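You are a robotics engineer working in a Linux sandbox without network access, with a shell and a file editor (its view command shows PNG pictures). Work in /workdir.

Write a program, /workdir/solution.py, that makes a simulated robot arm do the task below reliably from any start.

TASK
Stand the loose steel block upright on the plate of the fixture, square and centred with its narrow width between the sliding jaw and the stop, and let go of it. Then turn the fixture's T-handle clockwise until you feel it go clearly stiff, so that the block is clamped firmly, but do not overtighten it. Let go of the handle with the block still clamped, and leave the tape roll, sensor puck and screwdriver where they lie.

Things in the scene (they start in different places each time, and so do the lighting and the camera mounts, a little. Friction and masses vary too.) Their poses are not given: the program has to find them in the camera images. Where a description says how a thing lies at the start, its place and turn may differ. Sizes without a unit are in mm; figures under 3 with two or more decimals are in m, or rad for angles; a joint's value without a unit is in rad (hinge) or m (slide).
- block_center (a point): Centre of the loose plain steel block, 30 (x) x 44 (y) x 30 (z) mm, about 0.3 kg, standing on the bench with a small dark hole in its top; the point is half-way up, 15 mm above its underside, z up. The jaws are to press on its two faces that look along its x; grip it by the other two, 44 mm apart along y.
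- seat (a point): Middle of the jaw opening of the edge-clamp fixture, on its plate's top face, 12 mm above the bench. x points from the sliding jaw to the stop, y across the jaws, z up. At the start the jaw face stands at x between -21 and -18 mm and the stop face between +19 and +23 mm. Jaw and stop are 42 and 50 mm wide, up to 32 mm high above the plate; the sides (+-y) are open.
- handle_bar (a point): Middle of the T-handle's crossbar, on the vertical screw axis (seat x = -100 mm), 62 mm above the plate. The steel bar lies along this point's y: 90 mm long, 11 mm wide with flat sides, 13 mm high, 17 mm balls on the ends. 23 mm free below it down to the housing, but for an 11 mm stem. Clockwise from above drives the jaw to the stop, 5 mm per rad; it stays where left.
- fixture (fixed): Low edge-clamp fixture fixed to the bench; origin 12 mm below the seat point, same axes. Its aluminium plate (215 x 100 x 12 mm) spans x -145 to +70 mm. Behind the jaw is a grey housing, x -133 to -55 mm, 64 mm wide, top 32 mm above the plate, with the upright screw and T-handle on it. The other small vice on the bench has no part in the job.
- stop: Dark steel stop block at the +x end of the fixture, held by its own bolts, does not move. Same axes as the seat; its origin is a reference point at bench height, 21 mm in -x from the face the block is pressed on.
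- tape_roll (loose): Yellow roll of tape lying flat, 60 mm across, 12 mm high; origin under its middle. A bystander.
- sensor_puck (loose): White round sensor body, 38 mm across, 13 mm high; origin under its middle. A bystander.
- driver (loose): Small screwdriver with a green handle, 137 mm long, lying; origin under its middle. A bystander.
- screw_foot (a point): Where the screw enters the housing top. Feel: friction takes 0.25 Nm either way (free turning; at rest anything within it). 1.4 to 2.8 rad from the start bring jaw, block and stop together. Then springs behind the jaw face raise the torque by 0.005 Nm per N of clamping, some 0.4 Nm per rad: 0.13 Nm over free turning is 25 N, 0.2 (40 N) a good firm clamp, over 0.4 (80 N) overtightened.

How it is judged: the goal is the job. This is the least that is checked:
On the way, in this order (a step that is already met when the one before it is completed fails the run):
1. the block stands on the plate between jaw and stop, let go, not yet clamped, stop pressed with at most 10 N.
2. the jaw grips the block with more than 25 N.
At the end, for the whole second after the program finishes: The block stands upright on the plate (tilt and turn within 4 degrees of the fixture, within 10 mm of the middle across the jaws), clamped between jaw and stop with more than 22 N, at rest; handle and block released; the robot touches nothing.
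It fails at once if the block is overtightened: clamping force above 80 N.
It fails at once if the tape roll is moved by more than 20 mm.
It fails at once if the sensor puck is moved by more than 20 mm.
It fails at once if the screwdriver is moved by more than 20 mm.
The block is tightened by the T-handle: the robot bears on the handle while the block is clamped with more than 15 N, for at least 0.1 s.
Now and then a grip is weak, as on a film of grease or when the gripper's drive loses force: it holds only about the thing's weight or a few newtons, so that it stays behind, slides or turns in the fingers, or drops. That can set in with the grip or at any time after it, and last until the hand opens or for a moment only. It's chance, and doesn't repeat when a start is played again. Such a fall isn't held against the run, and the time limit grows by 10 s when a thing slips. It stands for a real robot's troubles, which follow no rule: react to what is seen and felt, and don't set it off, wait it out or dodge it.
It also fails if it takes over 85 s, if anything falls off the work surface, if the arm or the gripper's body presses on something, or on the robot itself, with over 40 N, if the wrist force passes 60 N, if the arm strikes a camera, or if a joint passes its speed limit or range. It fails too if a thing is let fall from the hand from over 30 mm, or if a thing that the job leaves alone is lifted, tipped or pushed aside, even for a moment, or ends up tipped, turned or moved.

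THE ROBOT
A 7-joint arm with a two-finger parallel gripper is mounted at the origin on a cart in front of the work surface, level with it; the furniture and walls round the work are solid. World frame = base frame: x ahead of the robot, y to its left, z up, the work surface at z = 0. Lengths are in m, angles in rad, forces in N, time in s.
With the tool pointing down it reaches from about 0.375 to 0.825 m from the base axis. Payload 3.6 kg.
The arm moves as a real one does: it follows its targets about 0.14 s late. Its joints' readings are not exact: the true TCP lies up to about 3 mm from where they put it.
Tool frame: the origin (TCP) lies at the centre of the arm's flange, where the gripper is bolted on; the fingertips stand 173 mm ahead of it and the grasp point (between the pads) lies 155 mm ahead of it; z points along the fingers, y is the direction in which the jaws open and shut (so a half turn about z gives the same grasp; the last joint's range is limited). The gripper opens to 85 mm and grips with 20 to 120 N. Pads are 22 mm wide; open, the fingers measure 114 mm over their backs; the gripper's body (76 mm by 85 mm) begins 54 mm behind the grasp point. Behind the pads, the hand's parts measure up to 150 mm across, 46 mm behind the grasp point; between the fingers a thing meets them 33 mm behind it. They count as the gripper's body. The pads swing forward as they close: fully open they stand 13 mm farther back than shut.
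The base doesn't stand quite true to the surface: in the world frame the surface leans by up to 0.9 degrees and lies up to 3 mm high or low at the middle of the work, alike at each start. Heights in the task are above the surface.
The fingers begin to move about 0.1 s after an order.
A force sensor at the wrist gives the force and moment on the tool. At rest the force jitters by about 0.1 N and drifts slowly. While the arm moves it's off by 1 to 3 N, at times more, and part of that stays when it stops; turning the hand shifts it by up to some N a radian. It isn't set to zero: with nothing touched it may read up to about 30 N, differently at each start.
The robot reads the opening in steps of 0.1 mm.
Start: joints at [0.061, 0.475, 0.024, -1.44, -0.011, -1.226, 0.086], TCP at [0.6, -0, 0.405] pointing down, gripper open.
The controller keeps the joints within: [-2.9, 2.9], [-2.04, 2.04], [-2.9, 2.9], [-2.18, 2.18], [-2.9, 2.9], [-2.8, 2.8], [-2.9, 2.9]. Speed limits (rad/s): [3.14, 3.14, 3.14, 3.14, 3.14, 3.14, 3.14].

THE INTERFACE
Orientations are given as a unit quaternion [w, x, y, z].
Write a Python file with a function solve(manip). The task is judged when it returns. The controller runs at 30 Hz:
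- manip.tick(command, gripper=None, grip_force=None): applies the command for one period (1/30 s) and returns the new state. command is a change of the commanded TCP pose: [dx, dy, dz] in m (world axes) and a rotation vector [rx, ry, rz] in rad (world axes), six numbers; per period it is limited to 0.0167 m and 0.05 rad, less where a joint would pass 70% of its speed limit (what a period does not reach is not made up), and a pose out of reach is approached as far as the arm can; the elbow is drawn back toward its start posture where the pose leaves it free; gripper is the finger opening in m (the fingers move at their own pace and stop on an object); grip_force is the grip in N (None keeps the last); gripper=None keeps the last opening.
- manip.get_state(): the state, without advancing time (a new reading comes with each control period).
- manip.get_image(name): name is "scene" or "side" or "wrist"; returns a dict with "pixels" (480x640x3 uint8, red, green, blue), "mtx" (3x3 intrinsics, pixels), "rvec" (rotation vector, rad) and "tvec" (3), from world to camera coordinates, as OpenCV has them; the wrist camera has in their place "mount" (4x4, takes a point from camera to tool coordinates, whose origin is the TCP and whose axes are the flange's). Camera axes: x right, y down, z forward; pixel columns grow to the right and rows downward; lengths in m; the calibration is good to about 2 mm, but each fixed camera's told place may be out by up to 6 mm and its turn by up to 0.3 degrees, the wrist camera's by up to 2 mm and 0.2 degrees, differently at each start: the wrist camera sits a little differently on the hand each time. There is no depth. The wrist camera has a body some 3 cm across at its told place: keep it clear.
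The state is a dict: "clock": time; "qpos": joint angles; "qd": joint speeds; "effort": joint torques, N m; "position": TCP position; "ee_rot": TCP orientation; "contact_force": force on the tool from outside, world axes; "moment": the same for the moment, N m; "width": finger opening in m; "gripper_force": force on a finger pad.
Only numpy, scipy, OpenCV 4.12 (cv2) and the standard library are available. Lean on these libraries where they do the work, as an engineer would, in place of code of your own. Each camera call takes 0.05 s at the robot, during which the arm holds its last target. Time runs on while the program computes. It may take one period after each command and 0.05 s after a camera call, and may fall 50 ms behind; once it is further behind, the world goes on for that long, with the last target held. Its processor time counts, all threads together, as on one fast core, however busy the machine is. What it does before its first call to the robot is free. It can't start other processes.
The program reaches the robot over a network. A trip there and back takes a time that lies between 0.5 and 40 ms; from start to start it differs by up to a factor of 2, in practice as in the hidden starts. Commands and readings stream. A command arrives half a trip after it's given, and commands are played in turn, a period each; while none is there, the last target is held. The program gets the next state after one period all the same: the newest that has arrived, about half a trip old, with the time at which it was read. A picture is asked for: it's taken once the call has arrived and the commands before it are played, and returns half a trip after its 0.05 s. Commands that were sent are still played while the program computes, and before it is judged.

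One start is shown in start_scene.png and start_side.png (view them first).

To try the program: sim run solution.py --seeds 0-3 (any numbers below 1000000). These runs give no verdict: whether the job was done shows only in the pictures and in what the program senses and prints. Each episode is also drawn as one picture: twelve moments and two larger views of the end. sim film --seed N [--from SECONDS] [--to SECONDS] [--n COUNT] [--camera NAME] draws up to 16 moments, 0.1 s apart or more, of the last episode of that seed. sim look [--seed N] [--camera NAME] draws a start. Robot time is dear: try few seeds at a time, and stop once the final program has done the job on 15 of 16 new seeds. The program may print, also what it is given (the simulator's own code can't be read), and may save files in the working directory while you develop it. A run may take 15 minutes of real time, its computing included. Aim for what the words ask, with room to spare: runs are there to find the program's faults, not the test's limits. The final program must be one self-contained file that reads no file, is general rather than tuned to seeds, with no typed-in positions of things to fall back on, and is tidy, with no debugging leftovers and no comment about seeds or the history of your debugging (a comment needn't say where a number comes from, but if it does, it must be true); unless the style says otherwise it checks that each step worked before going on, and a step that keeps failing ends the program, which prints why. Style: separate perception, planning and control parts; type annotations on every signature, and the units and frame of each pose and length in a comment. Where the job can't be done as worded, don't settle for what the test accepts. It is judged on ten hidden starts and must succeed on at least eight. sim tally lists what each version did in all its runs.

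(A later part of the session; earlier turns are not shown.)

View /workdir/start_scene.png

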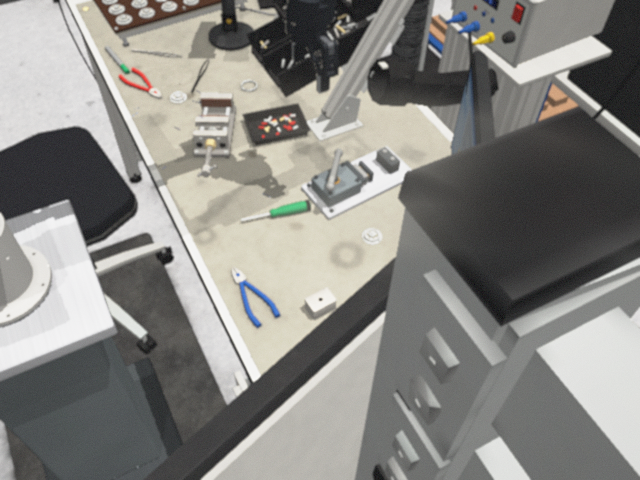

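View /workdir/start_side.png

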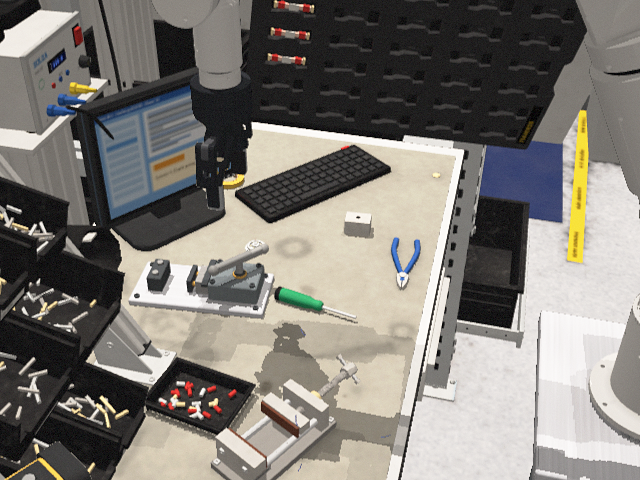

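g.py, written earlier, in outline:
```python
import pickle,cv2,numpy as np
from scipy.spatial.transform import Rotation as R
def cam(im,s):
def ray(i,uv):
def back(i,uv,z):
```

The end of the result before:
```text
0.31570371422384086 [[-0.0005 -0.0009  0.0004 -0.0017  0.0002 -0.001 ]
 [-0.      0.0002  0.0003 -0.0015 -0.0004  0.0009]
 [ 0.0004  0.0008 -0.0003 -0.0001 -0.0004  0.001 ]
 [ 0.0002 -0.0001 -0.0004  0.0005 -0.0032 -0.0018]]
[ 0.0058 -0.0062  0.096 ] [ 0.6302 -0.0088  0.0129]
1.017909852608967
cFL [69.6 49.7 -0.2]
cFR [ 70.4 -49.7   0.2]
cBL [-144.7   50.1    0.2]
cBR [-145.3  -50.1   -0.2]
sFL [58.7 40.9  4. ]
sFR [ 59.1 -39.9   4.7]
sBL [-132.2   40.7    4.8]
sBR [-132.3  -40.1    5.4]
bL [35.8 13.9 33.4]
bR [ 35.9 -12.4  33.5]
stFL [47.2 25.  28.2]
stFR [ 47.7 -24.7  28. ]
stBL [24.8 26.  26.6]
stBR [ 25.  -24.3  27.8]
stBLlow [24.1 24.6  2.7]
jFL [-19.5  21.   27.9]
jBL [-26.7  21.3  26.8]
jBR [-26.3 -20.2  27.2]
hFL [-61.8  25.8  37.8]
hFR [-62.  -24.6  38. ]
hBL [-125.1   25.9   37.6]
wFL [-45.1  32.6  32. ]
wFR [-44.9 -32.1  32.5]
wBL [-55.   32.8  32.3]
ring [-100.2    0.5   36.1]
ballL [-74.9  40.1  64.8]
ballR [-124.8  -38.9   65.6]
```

```bash
cd /workdir; cat > g3.py <<'E'
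from g import *
def ortho(i,z,c=(0.6302,-0.0088),yaw=.096,k=4000):
    im,s=o[i];T=np.linalg.inv(cam(im,s))
    r,cc=np.mgrid[0:1000,0:480];x=.085-r/k+.0375;y=.06-cc/k
    P=np.stack([c[0]+x*np.cos(yaw)-y*np.sin(yaw),c[1]+x*np.sin(yaw)+y*np.cos(yaw),x*0+z],-1)@T[:3,:3].T+T[:3,3]
    u=P@im['mtx'].T;u=(u[...,:2]/u[...,2:]).astype('f4');a=cv2.remap(im['pixels'][...,::-1],u,None,cv2.INTER_CUBIC)
    a=(255*(a/255)**.7).astype('uint8')
    cv2.rectangle(a,(40,60),(440,920),(0,0,255));
    for xx in (23,-18,-100):cv2.line(a,(0,340-4*xx),(480,340-4*xx),(0,255,0))
    return a
cv2.imwrite('m.png',np.hstack([ortho(i,.012) for i in (0,2,4,7)]))
a=o[0][0]['pixels'][...,::-1];b=cv2.imread('pics/look_5.png');cv2.imwrite('m2.png',np.hstack([a,b]))
E
python3 g3.py
```

View /workdir/m.png

View /workdir/m2.png

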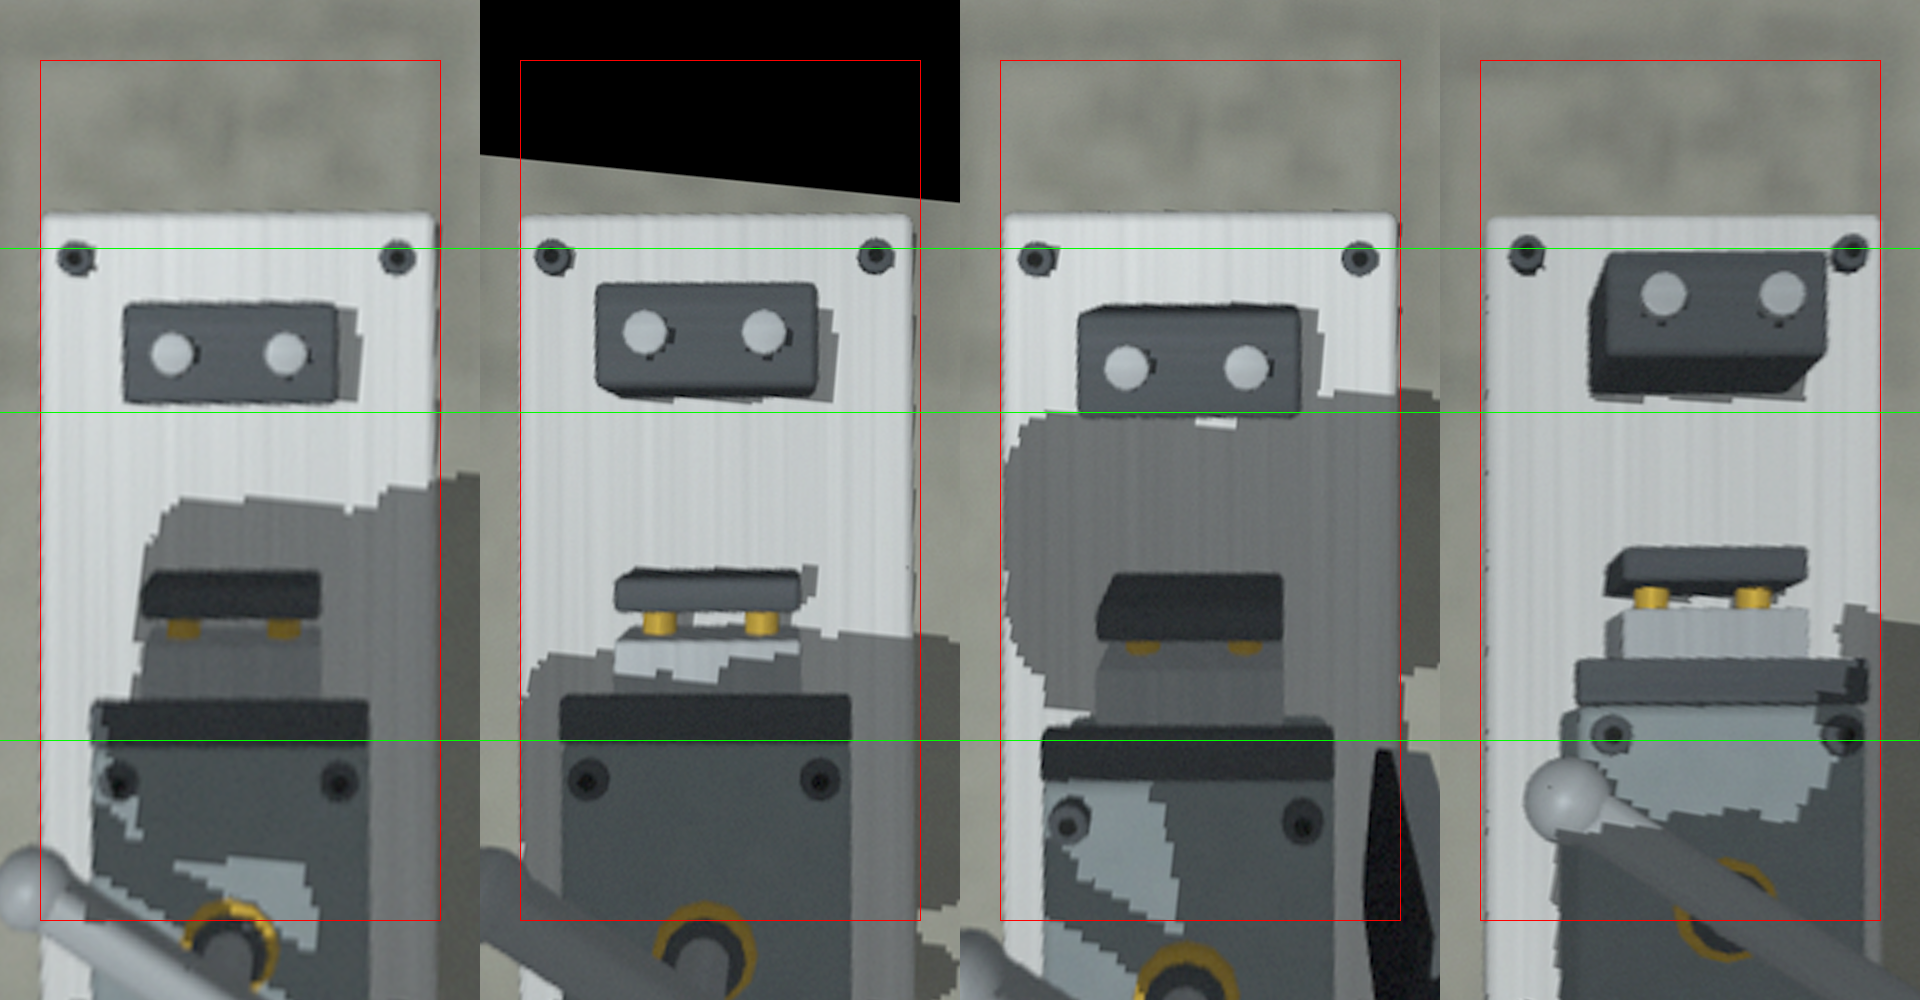

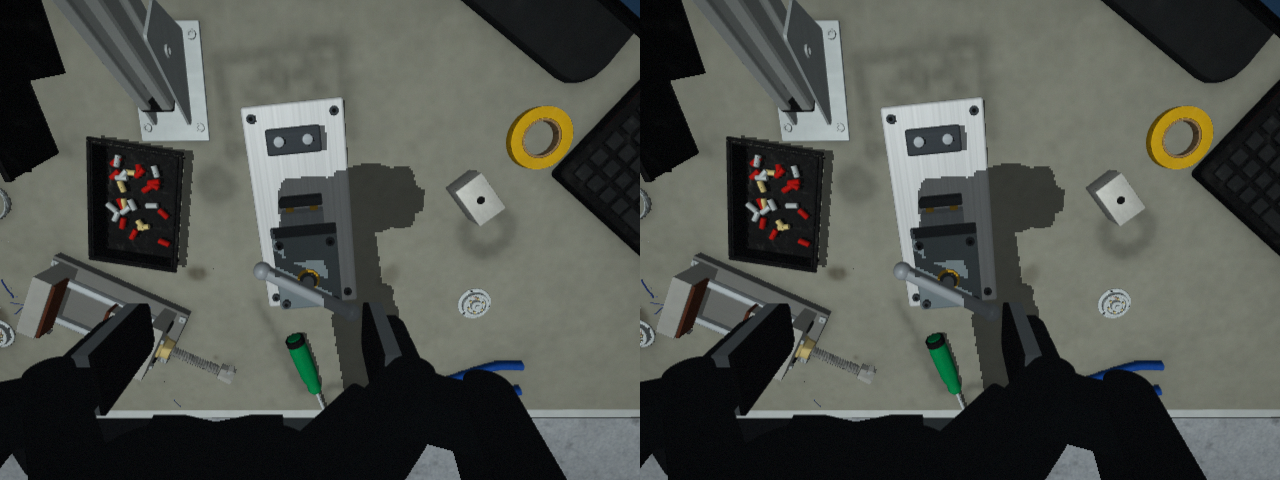

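```bash
cd /workdir; python3 -c "
from g import *
for s in l[25:56:1]+l[88:112:2]+l[135:152:2]: print(round(s['clock'],3),s['position']*1e3,s['qpos'][[0,2,6]],s['contact_force'].round(1))
"; for s in $(seq 13 42); do sim look --seed $s --camera wrist; done | tail -1
```

```text
0.925 [567.0434 -85.9769 415.1038] [-0.0631 -0.0105 -0.0708] [  5.9  11.6 -20.7]
0.958 [565.0046 -91.593  415.68  ] [-0.0719 -0.0123 -0.0803] [  5.3  11.4 -19.9]
0.992 [562.9888 -97.2308 416.2381] [-0.0808 -0.0141 -0.0895] [  6.   12.3 -20.2]
1.025 [ 561.0025 -102.8866  416.7786] [-0.0898 -0.0158 -0.0985] [  7.5  12.5 -19.9]
1.058 [ 559.0239 -108.2139  417.3183] [-0.097  -0.019  -0.1069] [  5.6  11.1 -19.9]
1.092 [ 557.2533 -112.3279  417.8615] [-0.1032 -0.0209 -0.1149] [  5.7  11.1 -19.6]
1.125 [ 555.8264 -115.3319  418.2948] [-0.1087 -0.0211 -0.1224] [  5.7  11.2 -19.8]
1.158 [ 554.6575 -117.678   418.6052] [-0.1131 -0.0213 -0.1292] [  6.2  12.  -20. ]
1.192 [ 553.5717 -120.1467  418.9477] [-0.1173 -0.0219 -0.1354] [  6.1  11.9 -19.8]
1.225 [ 552.5259 -122.6771  419.2842] [-0.1213 -0.0228 -0.1407] [  6.3  11.5 -19.7]
1.258 [ 551.6069 -124.8563  419.5741] [-0.1247 -0.0237 -0.1452] [  5.7  11.3 -19.7]
1.292 [ 550.9029 -126.4786  419.7992] [-0.1273 -0.0243 -0.1488] [  5.5  11.1 -19.7]
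1.325 [ 550.3998 -127.6101  419.9597] [-0.1292 -0.0246 -0.1515] [  5.5  11.5 -19.9]
1.358 [ 550.0741 -128.3123  420.0601] [-0.1305 -0.0246 -0.1534] [  5.8  11.9 -20. ]
1.392 [ 549.8797 -128.6909  420.1196] [-0.1312 -0.0246 -0.1546] [  5.7  11.9 -20. ]
1.425 [ 549.7488 -128.9177  420.1498] [-0.1317 -0.0246 -0.1554] [  6.   12.1 -20.2]
1.458 [ 549.658  -129.0596  420.1706] [-0.1319 -0.0246 -0.1559] [  6.   11.8 -20.2]
1.492 [ 549.5945 -129.1422  420.1862] [-0.1321 -0.0246 -0.1562] [  6.1  11.9 -20. ]
1.525 [ 549.5426 -129.204   420.1952] [-0.1322 -0.0246 -0.1563] [  5.8  12.  -19.8]
1.558 [ 549.4943 -129.2632  420.2087] [-0.1323 -0.0246 -0.1563] [  5.9  11.9 -20. ]
1.592 [ 549.4507 -129.3266  420.2133] [-0.1325 -0.0246 -0.1563] [  6.1  12.  -19.8]
1.625 [ 549.4105 -129.4013  420.2222] [-0.1326 -0.0246 -0.1563] [  6.1  12.  -19.6]
1.658 [ 549.3765 -129.4549  420.2258] [-0.1328 -0.0245 -0.1563] [  6.2  11.9 -19.8]
1.692 [ 549.3867 -129.4089  420.2278] [-0.133  -0.0241 -0.1563] [  6.1  11.9 -20.1]
1.725 [ 549.4181 -129.3121  420.2108] [-0.1332 -0.0237 -0.1563] [  6.1  12.2 -20.1]
1.758 [ 549.4526 -129.2143  420.1896] [-0.1334 -0.0232 -0.1563] [  6.2  11.8 -20.1]
1.85 [ 549.5057 -129.0465  420.1654] [-0.1339 -0.0222 -0.1563] [  6.4  12.3 -20.1]
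1.883 [ 549.5162 -129.0151  420.1522] [-0.134  -0.0219 -0.1562] [  6.4  11.9 -19.9]
1.917 [ 549.4995 -128.9505  420.1003] [-0.1341 -0.0217 -0.1559] [  6.4  11.7 -19.7]
1.95 [ 549.4429 -128.8275  419.9453] [-0.1341 -0.0214 -0.1554] [  6.7  12.  -19.8]
1.983 [ 549.2974 -128.696   419.6306] [-0.1341 -0.021  -0.1545] [  6.4  11.8 -19.8]
3.083 [558.1441 -19.5134 310.7093] [ 0.051  -0.0051  0.0464] [  6.6  12.7 -19.6]
3.15 [558.5718 -13.3664 304.7347] [ 0.0617 -0.0048  0.0572] [  6.3  11.9 -20.5]
3.217 [558.9331  -7.846  299.6779] [ 0.0714 -0.0046  0.0662] [  5.9  11.3 -19.5]
3.283 [559.2066  -2.9829 295.6607] [ 0.08   -0.0045  0.0733] [  6.1  11.8 -20.1]
3.35 [559.4007   1.2361 292.8328] [ 0.0876 -0.0045  0.0782] [  5.8  11.3 -19.8]
3.417 [559.5701   3.7375 291.2854] [ 0.0917 -0.0041  0.0808] [  5.9  12.8 -20. ]
3.483 [559.6578   3.1381 290.6529] [ 0.0907 -0.0043  0.0819] [  5.8  12.2 -19.9]
3.55 [559.7319   2.3149 290.4179] [ 0.0892 -0.0043  0.0822] [  6.   11.8 -20. ]
3.617 [559.7529   1.2539 290.3402] [ 0.0877 -0.0047  0.0822] [  5.7  11.9 -20.2]
3.683 [559.7142  -0.0432 290.3259] [ 0.086  -0.0055  0.0822] [  6.   12.  -19.8]
3.75 [559.6678  -1.5029 290.2996] [ 0.0841 -0.0063  0.0822] [  6.1  12.  -20.3]
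3.817 [559.579   -1.7727 290.2645] [ 0.0843 -0.0073  0.0822] [  6.5  11.9 -19.8]
4.708 [502.9552   0.9263 290.3392] [ 0.1223 -0.0385  0.0752] [  5.2  11.5 -19.6]
4.775 [500.8503   0.9143 290.3853] [ 0.124  -0.0402  0.0748] [  5.6  11.5 -19.8]
4.842 [499.9742   0.9051 290.3378] [ 0.1249 -0.0412  0.0745] [  5.9  12.  -19.8]
4.908 [499.6655   0.877  290.2611] [ 0.1256 -0.042   0.0741] [  6.3  11.8 -20.1]
4.975 [499.5636   0.8502 290.198 ] [ 0.1261 -0.0427  0.0738] [  6.   11.7 -20.2]
5.042 [499.5362   0.8273 290.21  ] [ 0.1265 -0.0433  0.0735] [  5.8  11.5 -20. ]
5.108 [499.5093   0.8163 290.2276] [ 0.1269 -0.044   0.0732] [  5.9  11.7 -19.8]
5.175 [499.4743   0.8142 290.2522] [ 0.1274 -0.0445  0.0729] [  5.9  11.7 -19.9]
5.308 [499.4085   0.8172 290.2817] [ 0.1281 -0.0455  0.0724] [  6.   11.8 -20.1]
picture: /workdir/pics/look_47.png
```

```bash
cd /workdir; cat > part1.py <<'E'
"""Stand the steel block in the edge-clamp fixture and tighten the T-handle by feel.

Units are m, rad, N, N m and s. The world frame is the robot's base frame. A "planar pose" is the
array [x, y, z, yaw] of an upright frame in the world; a "hand pose" is the planar pose of the TCP
with the fingers pointing down, its yaw being that of the tool's x axis.
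"""
from __future__ import annotations

from dataclasses import dataclass
from typing import Any, Callable

import cv2
import numpy as np
from scipy.ndimage import map_coordinates, maximum_filter
from scipy.optimize import least_squares
from scipy.spatial.transform import Rotation

Array = np.ndarray

# Sizes of the things, m.
BLOCK_X, BLOCK_Y, BLOCK_Z = 0.030, 0.044, 0.030
PLATE_TOP = 0.012                        # above the bench
HANDLE_CENTRE = (-0.100, 0.0, 0.062)     # seat frame
BAR_WIDTH = 0.011
STOP_BOLTS = (0.034, 0.013, 0.033)       # seat frame: x, +-y and z of the two bright bolt heads


class StepFailed(Exception):
    """A step did not work; the message says why."""


def wrap(angle: float, period: float = 2 * np.pi) -> float:
    """The angle (rad) brought within half a period of zero."""
    return (angle + period / 2) % period - period / 2


def to_world(pose: Array, local: Any) -> Array:
    """Points (m) given in the frame of a planar pose, in the world frame."""
    return Rotation.from_euler("z", pose[3]).apply(local) + pose[:3]


def to_local(pose: Array, world: Any) -> Array:
    """Points (m) given in the world frame, in the frame of a planar pose."""
    return Rotation.from_euler("z", -pose[3]).apply(world - pose[:3])


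def offset(pose: Array, x: float = 0.0, y: float = 0.0, z: float = 0.0) -> Array:
    """The planar pose shifted along its own axes (m)."""
    return np.append(to_world(pose, [x, y, z]), pose[3])


# ------------------------------------------------------------------------------------ perception

class View:
    """A wrist picture with its camera pose. Log brightness keeps edge contrast alike in shadow."""

    def __init__(self, image: dict[str, Any], tool: Array) -> None:
        """tool: 4x4, takes tool coordinates to world coordinates (m)."""
        self.camera = tool @ image["mount"]  # 4x4, camera to world, m
        self.intrinsics = np.asarray(image["mtx"])
        self.colour = cv2.GaussianBlur(np.log(image["pixels"].astype(np.float32) + 12), (0, 0), 0.7)
        self.grey = self.colour.mean(axis=2)
        soft = cv2.GaussianBlur(self.grey, (0, 0), 1.0)
        slope = np.dstack(np.gradient(soft)[::-1])
        self.edge_field = slope / np.sqrt((slope ** 2).sum(axis=2, keepdims=True) + 0.02 ** 2)

    def project(self, points: Array) -> Array:
        """Pixels (..., 2) of world points (..., 3; m)."""
        rays = (points - self.camera[:3, 3]) @ self.camera[:3, :3] @ self.intrinsics.T
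        return rays[..., :2] / rays[..., 2:]

    def on_plane(self, pixels: Array, height: float) -> Array:
        """World points (n, 3; m) at which the pixels (n, 2) meet the level plane z = height."""
        to_ray = self.camera[:3, :3] @ np.linalg.inv(self.intrinsics)
        rays = np.column_stack([pixels, np.ones(len(pixels))]) @ to_ray.T
        return self.camera[:3, 3] + rays * (height - self.camera[2, 3]) / rays[:, 2:]

    @staticmethod
    def sample(picture: Array, pixels: Array) -> Array:
        """Interpolated values of a picture at pixels (m, n, 2)."""
        return cv2.remap(picture, pixels.astype(np.float32), None, cv2.INTER_LINEAR,
                         borderMode=cv2.BORDER_REPLICATE)

    def spots(self, sign: int, diameter: float, height: float, count: int) -> Array:
        """World points (m) of the clearest round spots (sign +1 bright, -1 dark) at a height."""
        radius = 0.5 * diameter * self.intrinsics[0, 0] / (self.camera[2, 3] - height)  # pixels
        picture = sign * cv2.GaussianBlur(self.grey, (0, 0), 0.3 * radius)
        size = int(2 * radius) + 1
        ring = np.zeros((2 * size + 1, 2 * size + 1), np.uint8)
        cv2.circle(ring, (size, size), int(round(1.7 * radius)), 1)
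        contrast = picture - cv2.dilate(picture, ring)
        rows, cols = np.nonzero((contrast == maximum_filter(contrast, size)) & (contrast > 0.1))
        best = np.argsort(-contrast[rows, cols])[:count]
        return self.on_plane(np.column_stack([cols[best], rows[best]]), height)


@dataclass
class Outline:
    """Points on a thing's edges, in its own frame."""
    points: Array    # (n, 3), m
    normals: Array   # (n, 3), level unit vectors pointing out of the shape
    polarity: Array  # (n,), +1 brighter outside, -1 darker outside, 0 either

    def __add__(self, other: Outline) -> Outline:
        return Outline(np.vstack([self.points, other.points]),
                       np.vstack([self.normals, other.normals]),
                       np.concatenate([self.polarity, other.polarity]))

    def in_view(self, view: View, poses: Array) -> tuple[Array, Array]:
        """Pixels and unit picture normals, each (m, n, 2), for planar poses (m, 4)."""
        turn = Rotation.from_rotvec(poses[:, 3:] * [0, 0, 1]).as_matrix().transpose(0, 2, 1)
        points = self.points @ turn + poses[:, None, :3]
        pixels = view.project(points)
        along = view.project(points + 1e-4 * np.cross([0, 0, 1], self.normals) @ turn) - pixels
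        along /= np.linalg.norm(along, axis=2, keepdims=True)
        return pixels, along[..., ::-1] * [-1, 1]

    def support(self, view: View, poses: Array) -> Array:
        """How well the picture shows each edge point, (m, n) up to 1, for planar poses (m, 4)."""
        pixels, normals = self.in_view(view, poses)
        match = (view.sample(view.edge_field, pixels) * normals).sum(axis=2)
        return np.where(self.polarity == 0, match ** 2, self.polarity * match * np.abs(match))

    def best(self, view: View, poses: Array) -> Array:
        """The best supported one of the planar poses (m, 4)."""
        return poses[np.argmax(self.support(view, poses).mean(axis=1))]

    def fit(self, view: View, pose: Array, reaches: tuple[int, ...] = (6, 4, 3, 2)) -> Array:
        """The planar pose, at the same height, drawn onto the edges within reach (pixels)."""
        for reach in reaches:
            pixels, normals = (a[0] for a in self.in_view(view, pose[None]))
            steps = np.arange(-reach - 0.5, reach + 0.6, 0.25)
            profile = view.sample(view.colour, pixels[:, None] + steps[:, None] * normals[:, None])
            rise = np.exp(profile[:, 4:]) - np.exp(profile[:, :-4])
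            rise /= np.exp(profile).mean(axis=1, keepdims=True)
            strength = np.linalg.norm(rise, axis=2) * (self.polarity[:, None] * rise.sum(axis=2) >= 0)
            steps = steps[2:-2]
            peak = np.argmax(strength * np.exp(-0.2 * (steps / reach) ** 2), axis=1)
            weight = np.minimum(strength[np.arange(len(peak)), peak] / 0.15, 1.0)
            weight *= (peak > 0) & (peak < len(steps) - 1)
            found = pixels + steps[peak, None] * normals

            def misfit(xy_yaw: Array) -> Array:
                moved = to_world(np.insert(xy_yaw, 2, pose[2]), self.points)
                return weight * ((view.project(moved) - found) * normals).sum(axis=1)

            result = least_squares(misfit, pose[[0, 1, 3]], loss="cauchy", f_scale=0.25 * reach,
                                   x_scale=[1e-3, 1e-3, 2e-2], max_nfev=12)
            pose = np.insert(result.x, 2, pose[2])
        return pose


def line(start: tuple[float, float], end: tuple[float, float], z: float, polarity: int,
         count: int) -> Outline:
    """A level edge (m), with the outside on its right."""
    points = np.linspace([*start, z], [*end, z], count)
    normal = np.cross(points[-1] - points[0], [0, 0, 1])
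    return Outline(points, np.tile(normal / np.linalg.norm(normal), (count, 1)),
                   np.full(count, polarity))


def circle(x: float, y: float, z: float, radius: float, polarity: int, count: int) -> Outline:
    """A level circle (m)."""
    angles = np.linspace(0, 2 * np.pi, count, endpoint=False)
    normals = np.column_stack([np.cos(angles), np.sin(angles), np.zeros(count)])
    return Outline([x, y, z] + radius * normals, normals, np.full(count, polarity))


def fixture_outline() -> Outline:
    """Plate, housing and screw heads, in the seat frame (m)."""
    shape = line((0.069, -0.046), (0.069, 0.046), 0.0, -1, 24)
    shape += line((-0.140, -0.049), (0.066, -0.049), 0.0, -1, 36)
    shape += line((0.066, 0.049), (-0.140, 0.049), 0.0, -1, 36)
    shape += line((-0.055, 0.029), (-0.055, -0.029), 0.032, 1, 12)
    shape += line((-0.045, -0.029), (-0.045, 0.029), 0.032, 1, 12)
    shape += circle(-0.100, 0.0, 0.035, 0.0115, 0, 24)
    for side in (-1, 1):
        shape += circle(0.058, side * 0.040, 0.003, 0.0043, 1, 12)
        shape += circle(-0.132, side * 0.040, 0.003, 0.0043, 1, 8)
        shape += circle(-0.062, side * 0.025, 0.035, 0.0043, 1, 12)
    return shape


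def block_outline() -> Outline:
    """The four sides of the top face, then the hole, 12 points each; origin under the block (m)."""
    x, y, inset = BLOCK_X / 2, BLOCK_Y / 2, 0.002
    return (line((x, inset - y), (x, y - inset), BLOCK_Z, 0, 12)
            + line((x - inset, y), (inset - x, y), BLOCK_Z, 0, 12)
            + line((-x, y - inset), (-x, inset - y), BLOCK_Z, 0, 12)
            + line((inset - x, -y), (x - inset, -y), BLOCK_Z, 0, 12)
            + circle(0.0, 0.0, BLOCK_Z, 0.004, 1, 12))


def handle_outline() -> Outline:
    """The crossbar's sides and end balls, in the handle_bar frame (m)."""
    return (line((0.006, -0.035), (0.006, 0.035), 0.0, 0, 20)
            + line((-0.006, 0.035), (-0.006, -0.035), 0.0, 0, 20)
            + circle(0.0, 0.045, 0.0, 0.0085, 0, 16) + circle(0.0, -0.045, 0.0, 0.0085, 0, 16))


FIXTURE, BLOCK, HANDLE = fixture_outline(), block_outline(), handle_outline()


def fit_fixture(view: View, guess: Array) -> tuple[Array, float]:
    """The seat's planar pose near a guess, and how well the picture bears it out (up to 1)."""
    seat = FIXTURE.fit(view, guess)
    return seat, float(FIXTURE.support(view, seat[None]).mean())


def find_fixture(view: View) -> Array | None:
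    """The seat's planar pose, sought from pairs of bright spots that could be the stop's bolts."""
    bolt_x, bolt_y, bolt_z = STOP_BOLTS
    spots = view.spots(1, 0.009, PLATE_TOP + bolt_z, 60)
    guesses = []
    for left in spots:
        for right in spots[np.abs(np.linalg.norm(spots - left, axis=1) - 2 * bolt_y) < 0.003]:
            across = left - right
            middle = np.append((left + right) / 2, np.arctan2(-across[0], across[1]))
            guesses += [offset(middle + [0, 0, 0, turn], x=shift - bolt_x, z=-bolt_z)
                        for turn in np.linspace(-0.08, 0.08, 9) for shift in (-0.002, 0, 0.002)]
    if not guesses:
        return None
    seat, quality = fit_fixture(view, FIXTURE.best(view, np.array(guesses)))
    return seat if quality > 0.4 else None


def measure_gap(view: View, seat: Array) -> tuple[float, float]:
    """Seat x (m) of the jaw face and of the stop face, seen from straight above the empty seat."""
    xs = np.arange(-0.026, 0.029, 0.0002)
    grid = np.array([[x, y, 0.0] for y in np.linspace(-0.014, 0.014, 15) for x in xs])
    strip = view.sample(view.grey, view.project(to_world(seat, grid)).reshape(15, -1, 2))
    slope = np.gradient(np.median(strip, axis=0))
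    return float(xs[np.argmax(slope * (xs < -0.013))]), float(xs[np.argmin(slope * (xs > 0.014))])


def block_quality(view: View, poses: Array) -> Array:
    """How much the picture looks like the block's top at each planar pose (m, 4), up to 1."""
    parts = BLOCK.support(view, poses).reshape(len(poses), 5, -1).mean(axis=2)
    return np.clip(parts[:, 4], 0, 1) * np.sort(parts[:, :4], axis=1) @ [0.2, 0.3, 0.25, 0.25] \
        if False else np.clip(parts[:, 4], 0, 1) * parts[:, :4].mean(axis=1)


def find_block(view: View, floor: float, near: Array | None = None,
               within: float = 0.03) -> Array | None:
    """Planar pose of the underside of the block standing upright at height floor (m).

    If near (a world point, m) is given, only places within that distance (m) of it count.
    """
    holes = view.spots(-1, 0.008, floor + BLOCK_Z, 40)
    if near is not None:
        holes = holes[np.linalg.norm(holes[:, :2] - near[:2], axis=1) < within]
    if len(holes) == 0:
        return None
    yaws = np.linspace(0, np.pi, 45, endpoint=False)
    guesses = np.array([[x, y, floor, yaw] for x, y, _ in holes for yaw in yaws])
    block = BLOCK.fit(view, guesses[np.argmax(block_quality(view, guesses))], (3, 2, 2))
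    return block if block_quality(view, block[None])[0] > 0.5 else None


def find_handle(view: View, seat: Array) -> Array | None:
    """The handle_bar's planar pose; its yaw is known up to a half turn."""
    centre = to_world(seat, HANDLE_CENTRE)
    guesses = np.array([[*centre, yaw] for yaw in np.linspace(0, np.pi, 120, endpoint=False)])
    handle = HANDLE.fit(view, HANDLE.best(view, guesses), (4, 3, 2))
    seen = HANDLE.support(view, handle[None]).mean() > 0.35
    return handle if seen and np.linalg.norm(handle[:3] - centre) < 0.005 else None
E
python3 - <<'E'
s=open('/workdir/part1.py').read()
s=s.replace('''np.clip(parts[:, 4], 0, 1) * np.sort(parts[:, :4], axis=1) @ [0.2, 0.3, 0.25, 0.25] \\
        if False else ''','').replace("import map_coordinates, maximum","import maximum")
open('/workdir/part1.py','w').write(s)
E
cat > t1.py <<'E'
from g import *
import part1 as P,time,sys
def tool(s):
    q=s['ee_rot'];T=np.eye(4);T[:3,:3]=R.from_quat([*q[1:],q[0]]).as_matrix();T[:3,3]=s['position'];return T
def draw(a,v,O,p,c):
    if p is None: return
    for u in O.in_view(v,p[None])[0][0]: cv2.circle(a,tuple(int(x) for x in (u*16).round()),8,c,-1,cv2.LINE_AA,4)
def run(name,im,s):
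    t=time.process_time();v=P.View(im,tool(s));f=P.find_fixture(v);b=P.find_block(v,0);h=None if f is None else P.find_handle(v,f)
    a=im['pixels'][...,::-1].copy();draw(a,v,P.FIXTURE,f,(0,0,255));draw(a,v,P.BLOCK,b,(0,255,0));draw(a,v,P.HANDLE,h,(255,0,255))
    print(name,'F',f,f is not None and (round(P.FIXTURE.support(v,f[None]).mean(),2),(np.array(P.measure_gap(v,f))*1e3).round(1).tolist()),'B',b,b is not None and P.block_quality(v,b[None]).round(2),'H',h is not None and ((P.to_local(f,h[:3])*1e3).round(1),round(P.wrap(h[3]-f[3],np.pi),2),P.HANDLE.support(v,h[None]).mean().round(2)),round(time.process_time()-t,2))
    return a
if __name__=='__main__':
    A=[run(i,*x) for i,x in enumerate(o)]
    cv2.imwrite('m.png',np.vstack([np.hstack(A[1:][i*3:i*3+3]) for i in range(3)]))
    A=[run(f'L{i-5}',dict(o[0][0],pixels=cv2.imread(f'pics/look_{i}.png')[...,::-1]),o[0][1]) for i in range(6,48)]
E
python3 t1.py | sed 's/np.float64//g;s/array//g'
```

View /workdir/m.png

```text
0 F [ 0.6303 -0.0081  0.012   0.0976] ((0.9), [-20.6, 21.2]) B [ 0.6081 -0.1865  0.      2.2631] [0.94] H (([-99.4,   0.9,  62. ]), (-0.58), (0.58)) 0.18
1 F [ 0.6289 -0.0077  0.012   0.0945] ((0.82), [-19.2, 23.4]) B [ 0.6069 -0.1856  0.      2.2686] [0.94] H (([-100.,   -1.,   62.]), (-0.58), (0.66)) 0.76
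2 F [ 0.6301 -0.0076  0.012   0.098 ] ((0.77), [-20.2, 22.6]) B [ 0.6081 -0.186   0.      2.2637] [0.95] H False 0.12
3 F None False B [ 0.6081 -0.1862  0.      2.2618] [0.95] H False 0.1
4 F [ 0.6303 -0.0087  0.012   0.0979] ((0.59), [-21.0, 17.8]) B [ 0.608  -0.187   0.      2.2609] [0.95] H False 0.12
5 F [ 0.6297 -0.0086  0.012   0.0968] ((0.8), [-19.8, 23.0]) B [ 0.6076 -0.1866  0.      2.2648] [0.96] H (([-98.3,  -0.4,  62. ]), (-0.57), (0.48)) 0.11
6 F None False B [ 0.6067 -0.1862  0.      2.2677] [0.95] H False 0.1
7 F [ 0.63   -0.0097  0.012   0.0969] ((0.83), [-13.8, 24.4]) B None False H (([-98.7,   0.6,  62. ]), (-0.58), (0.44)) 0.11
8 F [ 0.6299 -0.0083  0.012   0.0959] ((0.64), [-18.8, 23.2]) B [ 0.6076 -0.1863  0.      2.2647] [0.95] H (([-100.7,    0.1,   62. ]), (-0.55), (0.5)) 0.16
9 F [ 0.6315 -0.0079  0.012   0.0974] ((0.69), [-15.4, 25.0]) B None False H (([-100.3,   -0.1,   62. ]), (-0.58), (0.57)) 0.14
L1 F None False B None False H False 0.13
L2 F [ 0.6946 -0.025   0.012   0.2162] ((0.82), [-20.6, 20.2]) B [ 0.5239 -0.27    0.      0.8288] [0.87] H (([-100. ,    0.1,   62. ]), (-0.28), (0.62)) 0.14
L3 F [ 0.6459 -0.0793  0.012   0.0688] ((0.73), [-21.2, 19.2]) B [ 0.5438 -0.2864  0.      3.0682] [0.9] H (([-99.2,   0.6,  62. ]), (-0.24), (0.65)) 0.12
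L4 F [ 0.5816 -0.029   0.012  -0.0578] ((0.8), [-21.0, 15.0]) B [ 0.5262 -0.1975  0.      2.905 ] [0.87] H (([-101.7,   -1.5,   62. ]), (-0.49), (0.64)) 0.14
L5 F [ 0.6147 -0.0018  0.012   0.2808] ((0.71), [-20.6, 20.8]) B [ 0.5212 -0.1493  0.      2.9093] [0.88] H (([-100.7,    1.5,   62. ]), (-0.49), (0.66)) 0.14
L6 F [ 0.6154 -0.0692  0.012   0.0736] ((0.89), [-20.0, 18.0]) B [ 0.4999 -0.2785  0.      1.2985] [0.9] H (([-97.9,  -0.9,  62. ]), (-0.72), (0.53)) 0.14
L7 F [ 0.5951 -0.0228  0.012   0.1746] ((0.7), [-20.6, 16.6]) B [ 0.5691 -0.2031  0.      2.8064] [0.94] H (([-101.1,   -2. ,   62. ]), (-0.18), (0.56)) 0.14
L8 F [ 0.6403 -0.0876  0.012  -0.0155] ((0.85), [-21.0, 18.4]) B [ 0.4483 -0.3507  0.      1.7335] [0.89] H (([-100.1,   -0.3,   62. ]), (-0.4), (0.71)) 0.16
L9 F [ 0.6348 -0.1261  0.012   0.1617] ((0.84), [-20.0, 18.6]) B [ 0.4571 -0.3516  0.      1.4615] [0.9] H (([-101.3,   -0.3,   62. ]), (-0.63), (0.52)) 0.14
L10 F [ 0.6185 -0.024   0.012  -0.0277] ((0.77), [-20.4, 16.8]) B [ 0.4638 -0.2343  0.      0.7356] [0.89] H (([-98.7,   1. ,  62. ]), (-0.49), (0.62)) 0.15
L11 F [ 0.6918 -0.0465  0.012   0.2313] ((0.85), [-19.6, 23.0]) B [ 0.4631 -0.2312  0.      1.273 ] [0.89] H (([-99.2,   0.4,  62. ]), (-0.49), (0.53)) 0.14
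L12 F [ 0.561  -0.0681  0.012   0.3041] ((0.77), [-21.8, 28.0]) B [ 0.4683 -0.237   0.      0.1883] [0.9] H (([-100.1,    0.1,   62. ]), (-1.56), (0.42)) 0.13
L13 F [ 0.5244 -0.0246  0.012   0.0213] ((0.78), [-19.8, 14.2]) B None False H (([-99.3,   0.9,  62. ]), (-0.12), (0.47)) 0.11
L14 F [ 0.5903 -0.0857  0.012   0.2942] ((0.64), [-13.8, 14.2]) B [ 0.4697 -0.3711  0.      2.7861] [0.63] H (([-98. ,   0.4,  62. ]), (-0.29), (0.45)) 0.12
L15 F [ 0.5769 -0.0765  0.012  -0.0751] ((0.77), [-20.4, 14.2]) B [ 0.4566 -0.3305  0.      2.8039] [0.87] H (([-99.9,   1.6,  62. ]), (-0.53), (0.46)) 0.15
L16 F [ 0.678  -0.0053  0.012   0.0879] ((0.84), [-18.8, 21.8]) B [ 0.5218 -0.265   0.      3.0239] [0.88] H (([-98.5,   0.2,  62. ]), (-0.63), (0.63)) 0.11
L17 F [ 0.6586 -0.0058  0.012  -0.0068] ((0.87), [-21.4, 22.8]) B [ 0.4864 -0.1697  0.      1.942 ] [0.91] H (([-99.3,   2.6,  62. ]), (-0.4), (0.5)) 0.13
L18 F [ 0.6308 -0.0426  0.012  -0.0596] ((0.79), [-19.2, 19.6]) B [ 0.4805 -0.2696  0.      3.0861] [0.9] H (([-99.7,   0.9,  62. ]), (-0.78), (0.64)) 0.14
L19 F [ 0.6637 -0.0069  0.012  -0.0716] ((0.83), [-20.0, 22.2]) B [ 0.5138 -0.1726  0.      0.9835] [0.91] H (([-99.3,  -0.1,  62. ]), (-0.38), (0.51)) 0.2
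L20 F [ 0.5933 -0.0073  0.012   0.0386] ((0.75), [-19.6, 14.6]) B None False H (([-101.9,   -0.6,   62. ]), (-0.74), (0.72)) 0.19
L21 F [ 0.638  -0.0642  0.012   0.3054] ((0.8), [-19.2, 17.6]) B [ 0.5994 -0.2006  0.      2.9909] [0.93] H (([-99.2,   0.2,  62. ]), (-0.67), (0.55)) 0.21
L22 F [ 0.6583 -0.0207  0.012   0.1407] ((0.85), [-19.0, 21.8]) B [ 0.6166 -0.1873  0.      1.1828] [0.93] H (([-99.6,  -1. ,  62. ]), (-0.68), (0.56)) 0.3
L23 F [ 0.5909 -0.0334  0.012   0.1419] ((0.76), [-23.4, 16.6]) B [ 0.5659 -0.2253  0.      0.1589] [0.92] H (([-102.8,    0.9,   62. ]), (-0.16), (0.56)) 0.19
L24 F [ 0.6944 -0.0866  0.012   0.1323] ((0.79), [-19.8, 21.4]) B [ 0.5226 -0.2127  0.      2.1254] [0.84] H (([-100.6,    0.6,   62. ]), (-0.51), (0.57)) 0.16
L25 F [ 0.592  -0.0116  0.012   0.0709] ((0.86), [-23.2, 14.2]) B [ 0.5819 -0.1994  0.      2.9489] [0.93] H (([-102.6,   -1.8,   62. ]), (-0.18), (0.66)) 0.16
L26 F [ 0.6482 -0.1238  0.012   0.011 ] ((0.77), [-19.8, 20.0]) B [ 0.4917 -0.2785  0.      0.3438] [0.9] H (([-98.4,   0.6,  62. ]), (-0.57), (0.63)) 0.18
L27 F [ 0.6829 -0.0773  0.012   0.3052] ((0.82), [-18.2, 19.6]) B None False H (([-99.3,  -0.5,  62. ]), (-0.79), (0.61)) 0.14
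L28 F [ 0.6855 -0.0875  0.012  -0.0824] ((0.88), [-20.8, 21.0]) B [ 0.4835 -0.1404  0.      1.3278] [0.9] H (([-99.4,  -0.1,  62. ]), (-0.23), (0.66)) 0.16
L29 F [ 0.658  -0.1426  0.012   0.0273] ((0.76), [-20.8, 19.4]) B [ 0.518  -0.2677  0.      1.1357] [0.9] H (([-99.8,   0.6,  62. ]), (-0.27), (0.77)) 0.17
L30 F [ 0.5369 -0.0631  0.012   0.0514] ((0.66), [-20.2, 14.2]) B [ 0.5018 -0.2928  0.      3.0271] [0.89] H (([-101.3,   -1.7,   62. ]), (-0.67), (0.53)) 0.16
L31 F [ 0.6764 -0.0197  0.012   0.1139] ((0.85), [-19.2, 20.0]) B [ 0.511  -0.2258  0.      1.1106] [0.92] H (([-102.2,   -0. ,   62. ]), (-0.59), (0.69)) 0.15
L32 F [ 0.7011 -0.0725  0.012  -0.0679] ((0.81), [-19.6, 21.2]) B [ 0.4879 -0.3072  0.      0.4641] [0.83] H (([-99.7,   1.1,  62. ]), (-0.29), (0.61)) 0.19
L33 F [ 0.6399 -0.0262  0.012   0.0131] ((0.82), [-20.8, 22.0]) B [ 0.5058 -0.3366  0.      1.2116] [0.9] H (([-100.6,    2. ,   62. ]), (-0.4), (0.55)) 0.26
L34 F [0.5731 0.007  0.012  0.1972] ((0.81), [-21.0, 16.4]) B [ 0.5537 -0.2644  0.      0.4851] [0.91] H (([-101.6,    3.9,   62. ]), (-0.56), (0.6)) 0.19
L35 F [ 0.6136 -0.0351  0.012  -0.0801] ((0.77), [-21.8, 17.2]) B [ 0.5677 -0.2211  0.      0.5203] [0.92] H (([-99. ,   2.3,  62. ]), (-0.41), (0.65)) 0.19
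L36 F [ 0.583  -0.119   0.012   0.0941] ((0.67), [-21.8, 14.2]) B [ 0.4757 -0.2664  0.      1.0212] [0.9] H (([-99.9,  -3. ,  62. ]), (-0.34), (0.45)) 0.18
L37 F [ 0.608  -0.1334  0.012   0.22  ] ((0.81), [-21.6, 15.4]) B [ 0.4467 -0.3483  0.      0.9433] [0.89] H (([-99.3,   0.8,  62. ]), (-0.37), (0.62)) 0.18
L38 F [ 0.5962 -0.1154  0.012   0.1688] ((0.74), [-22.6, 14.8]) B [ 0.5036 -0.2479  0.      0.5276] [0.89] H (([-101.3,   -0.8,   62. ]), (-0.25), (0.58)) 0.17
L39 F [ 0.6878 -0.0953  0.012   0.0428] ((0.78), [-19.2, 23.0]) B [ 0.4872 -0.1928  0.      0.8753] [0.9] H (([-98.5,   0.4,  62. ]), (-0.55), (0.55)) 0.18
L40 F [ 0.6768 -0.0893  0.012   0.1233] ((0.76), [-19.8, 20.0]) B None False H (([-98.2,   0.8,  62. ]), (-0.43), (0.71)) 0.19
L41 F [ 0.6056 -0.0527  0.012   0.2763] ((0.86), [-20.0, 16.6]) B [ 0.4657 -0.23    0.      0.0746] [0.9] H (([-100.1,    0.4,   62. ]), (-0.68), (0.51)) 0.16
L42 F [ 0.5976 -0.0711  0.012   0.2183] ((0.78), [-22.6, 14.6]) B [ 0.5661 -0.2062  0.      0.1682] [0.93] H (([-100.9,   -2.9,   62. ]), (-0.94), (0.37)) 0.15
```

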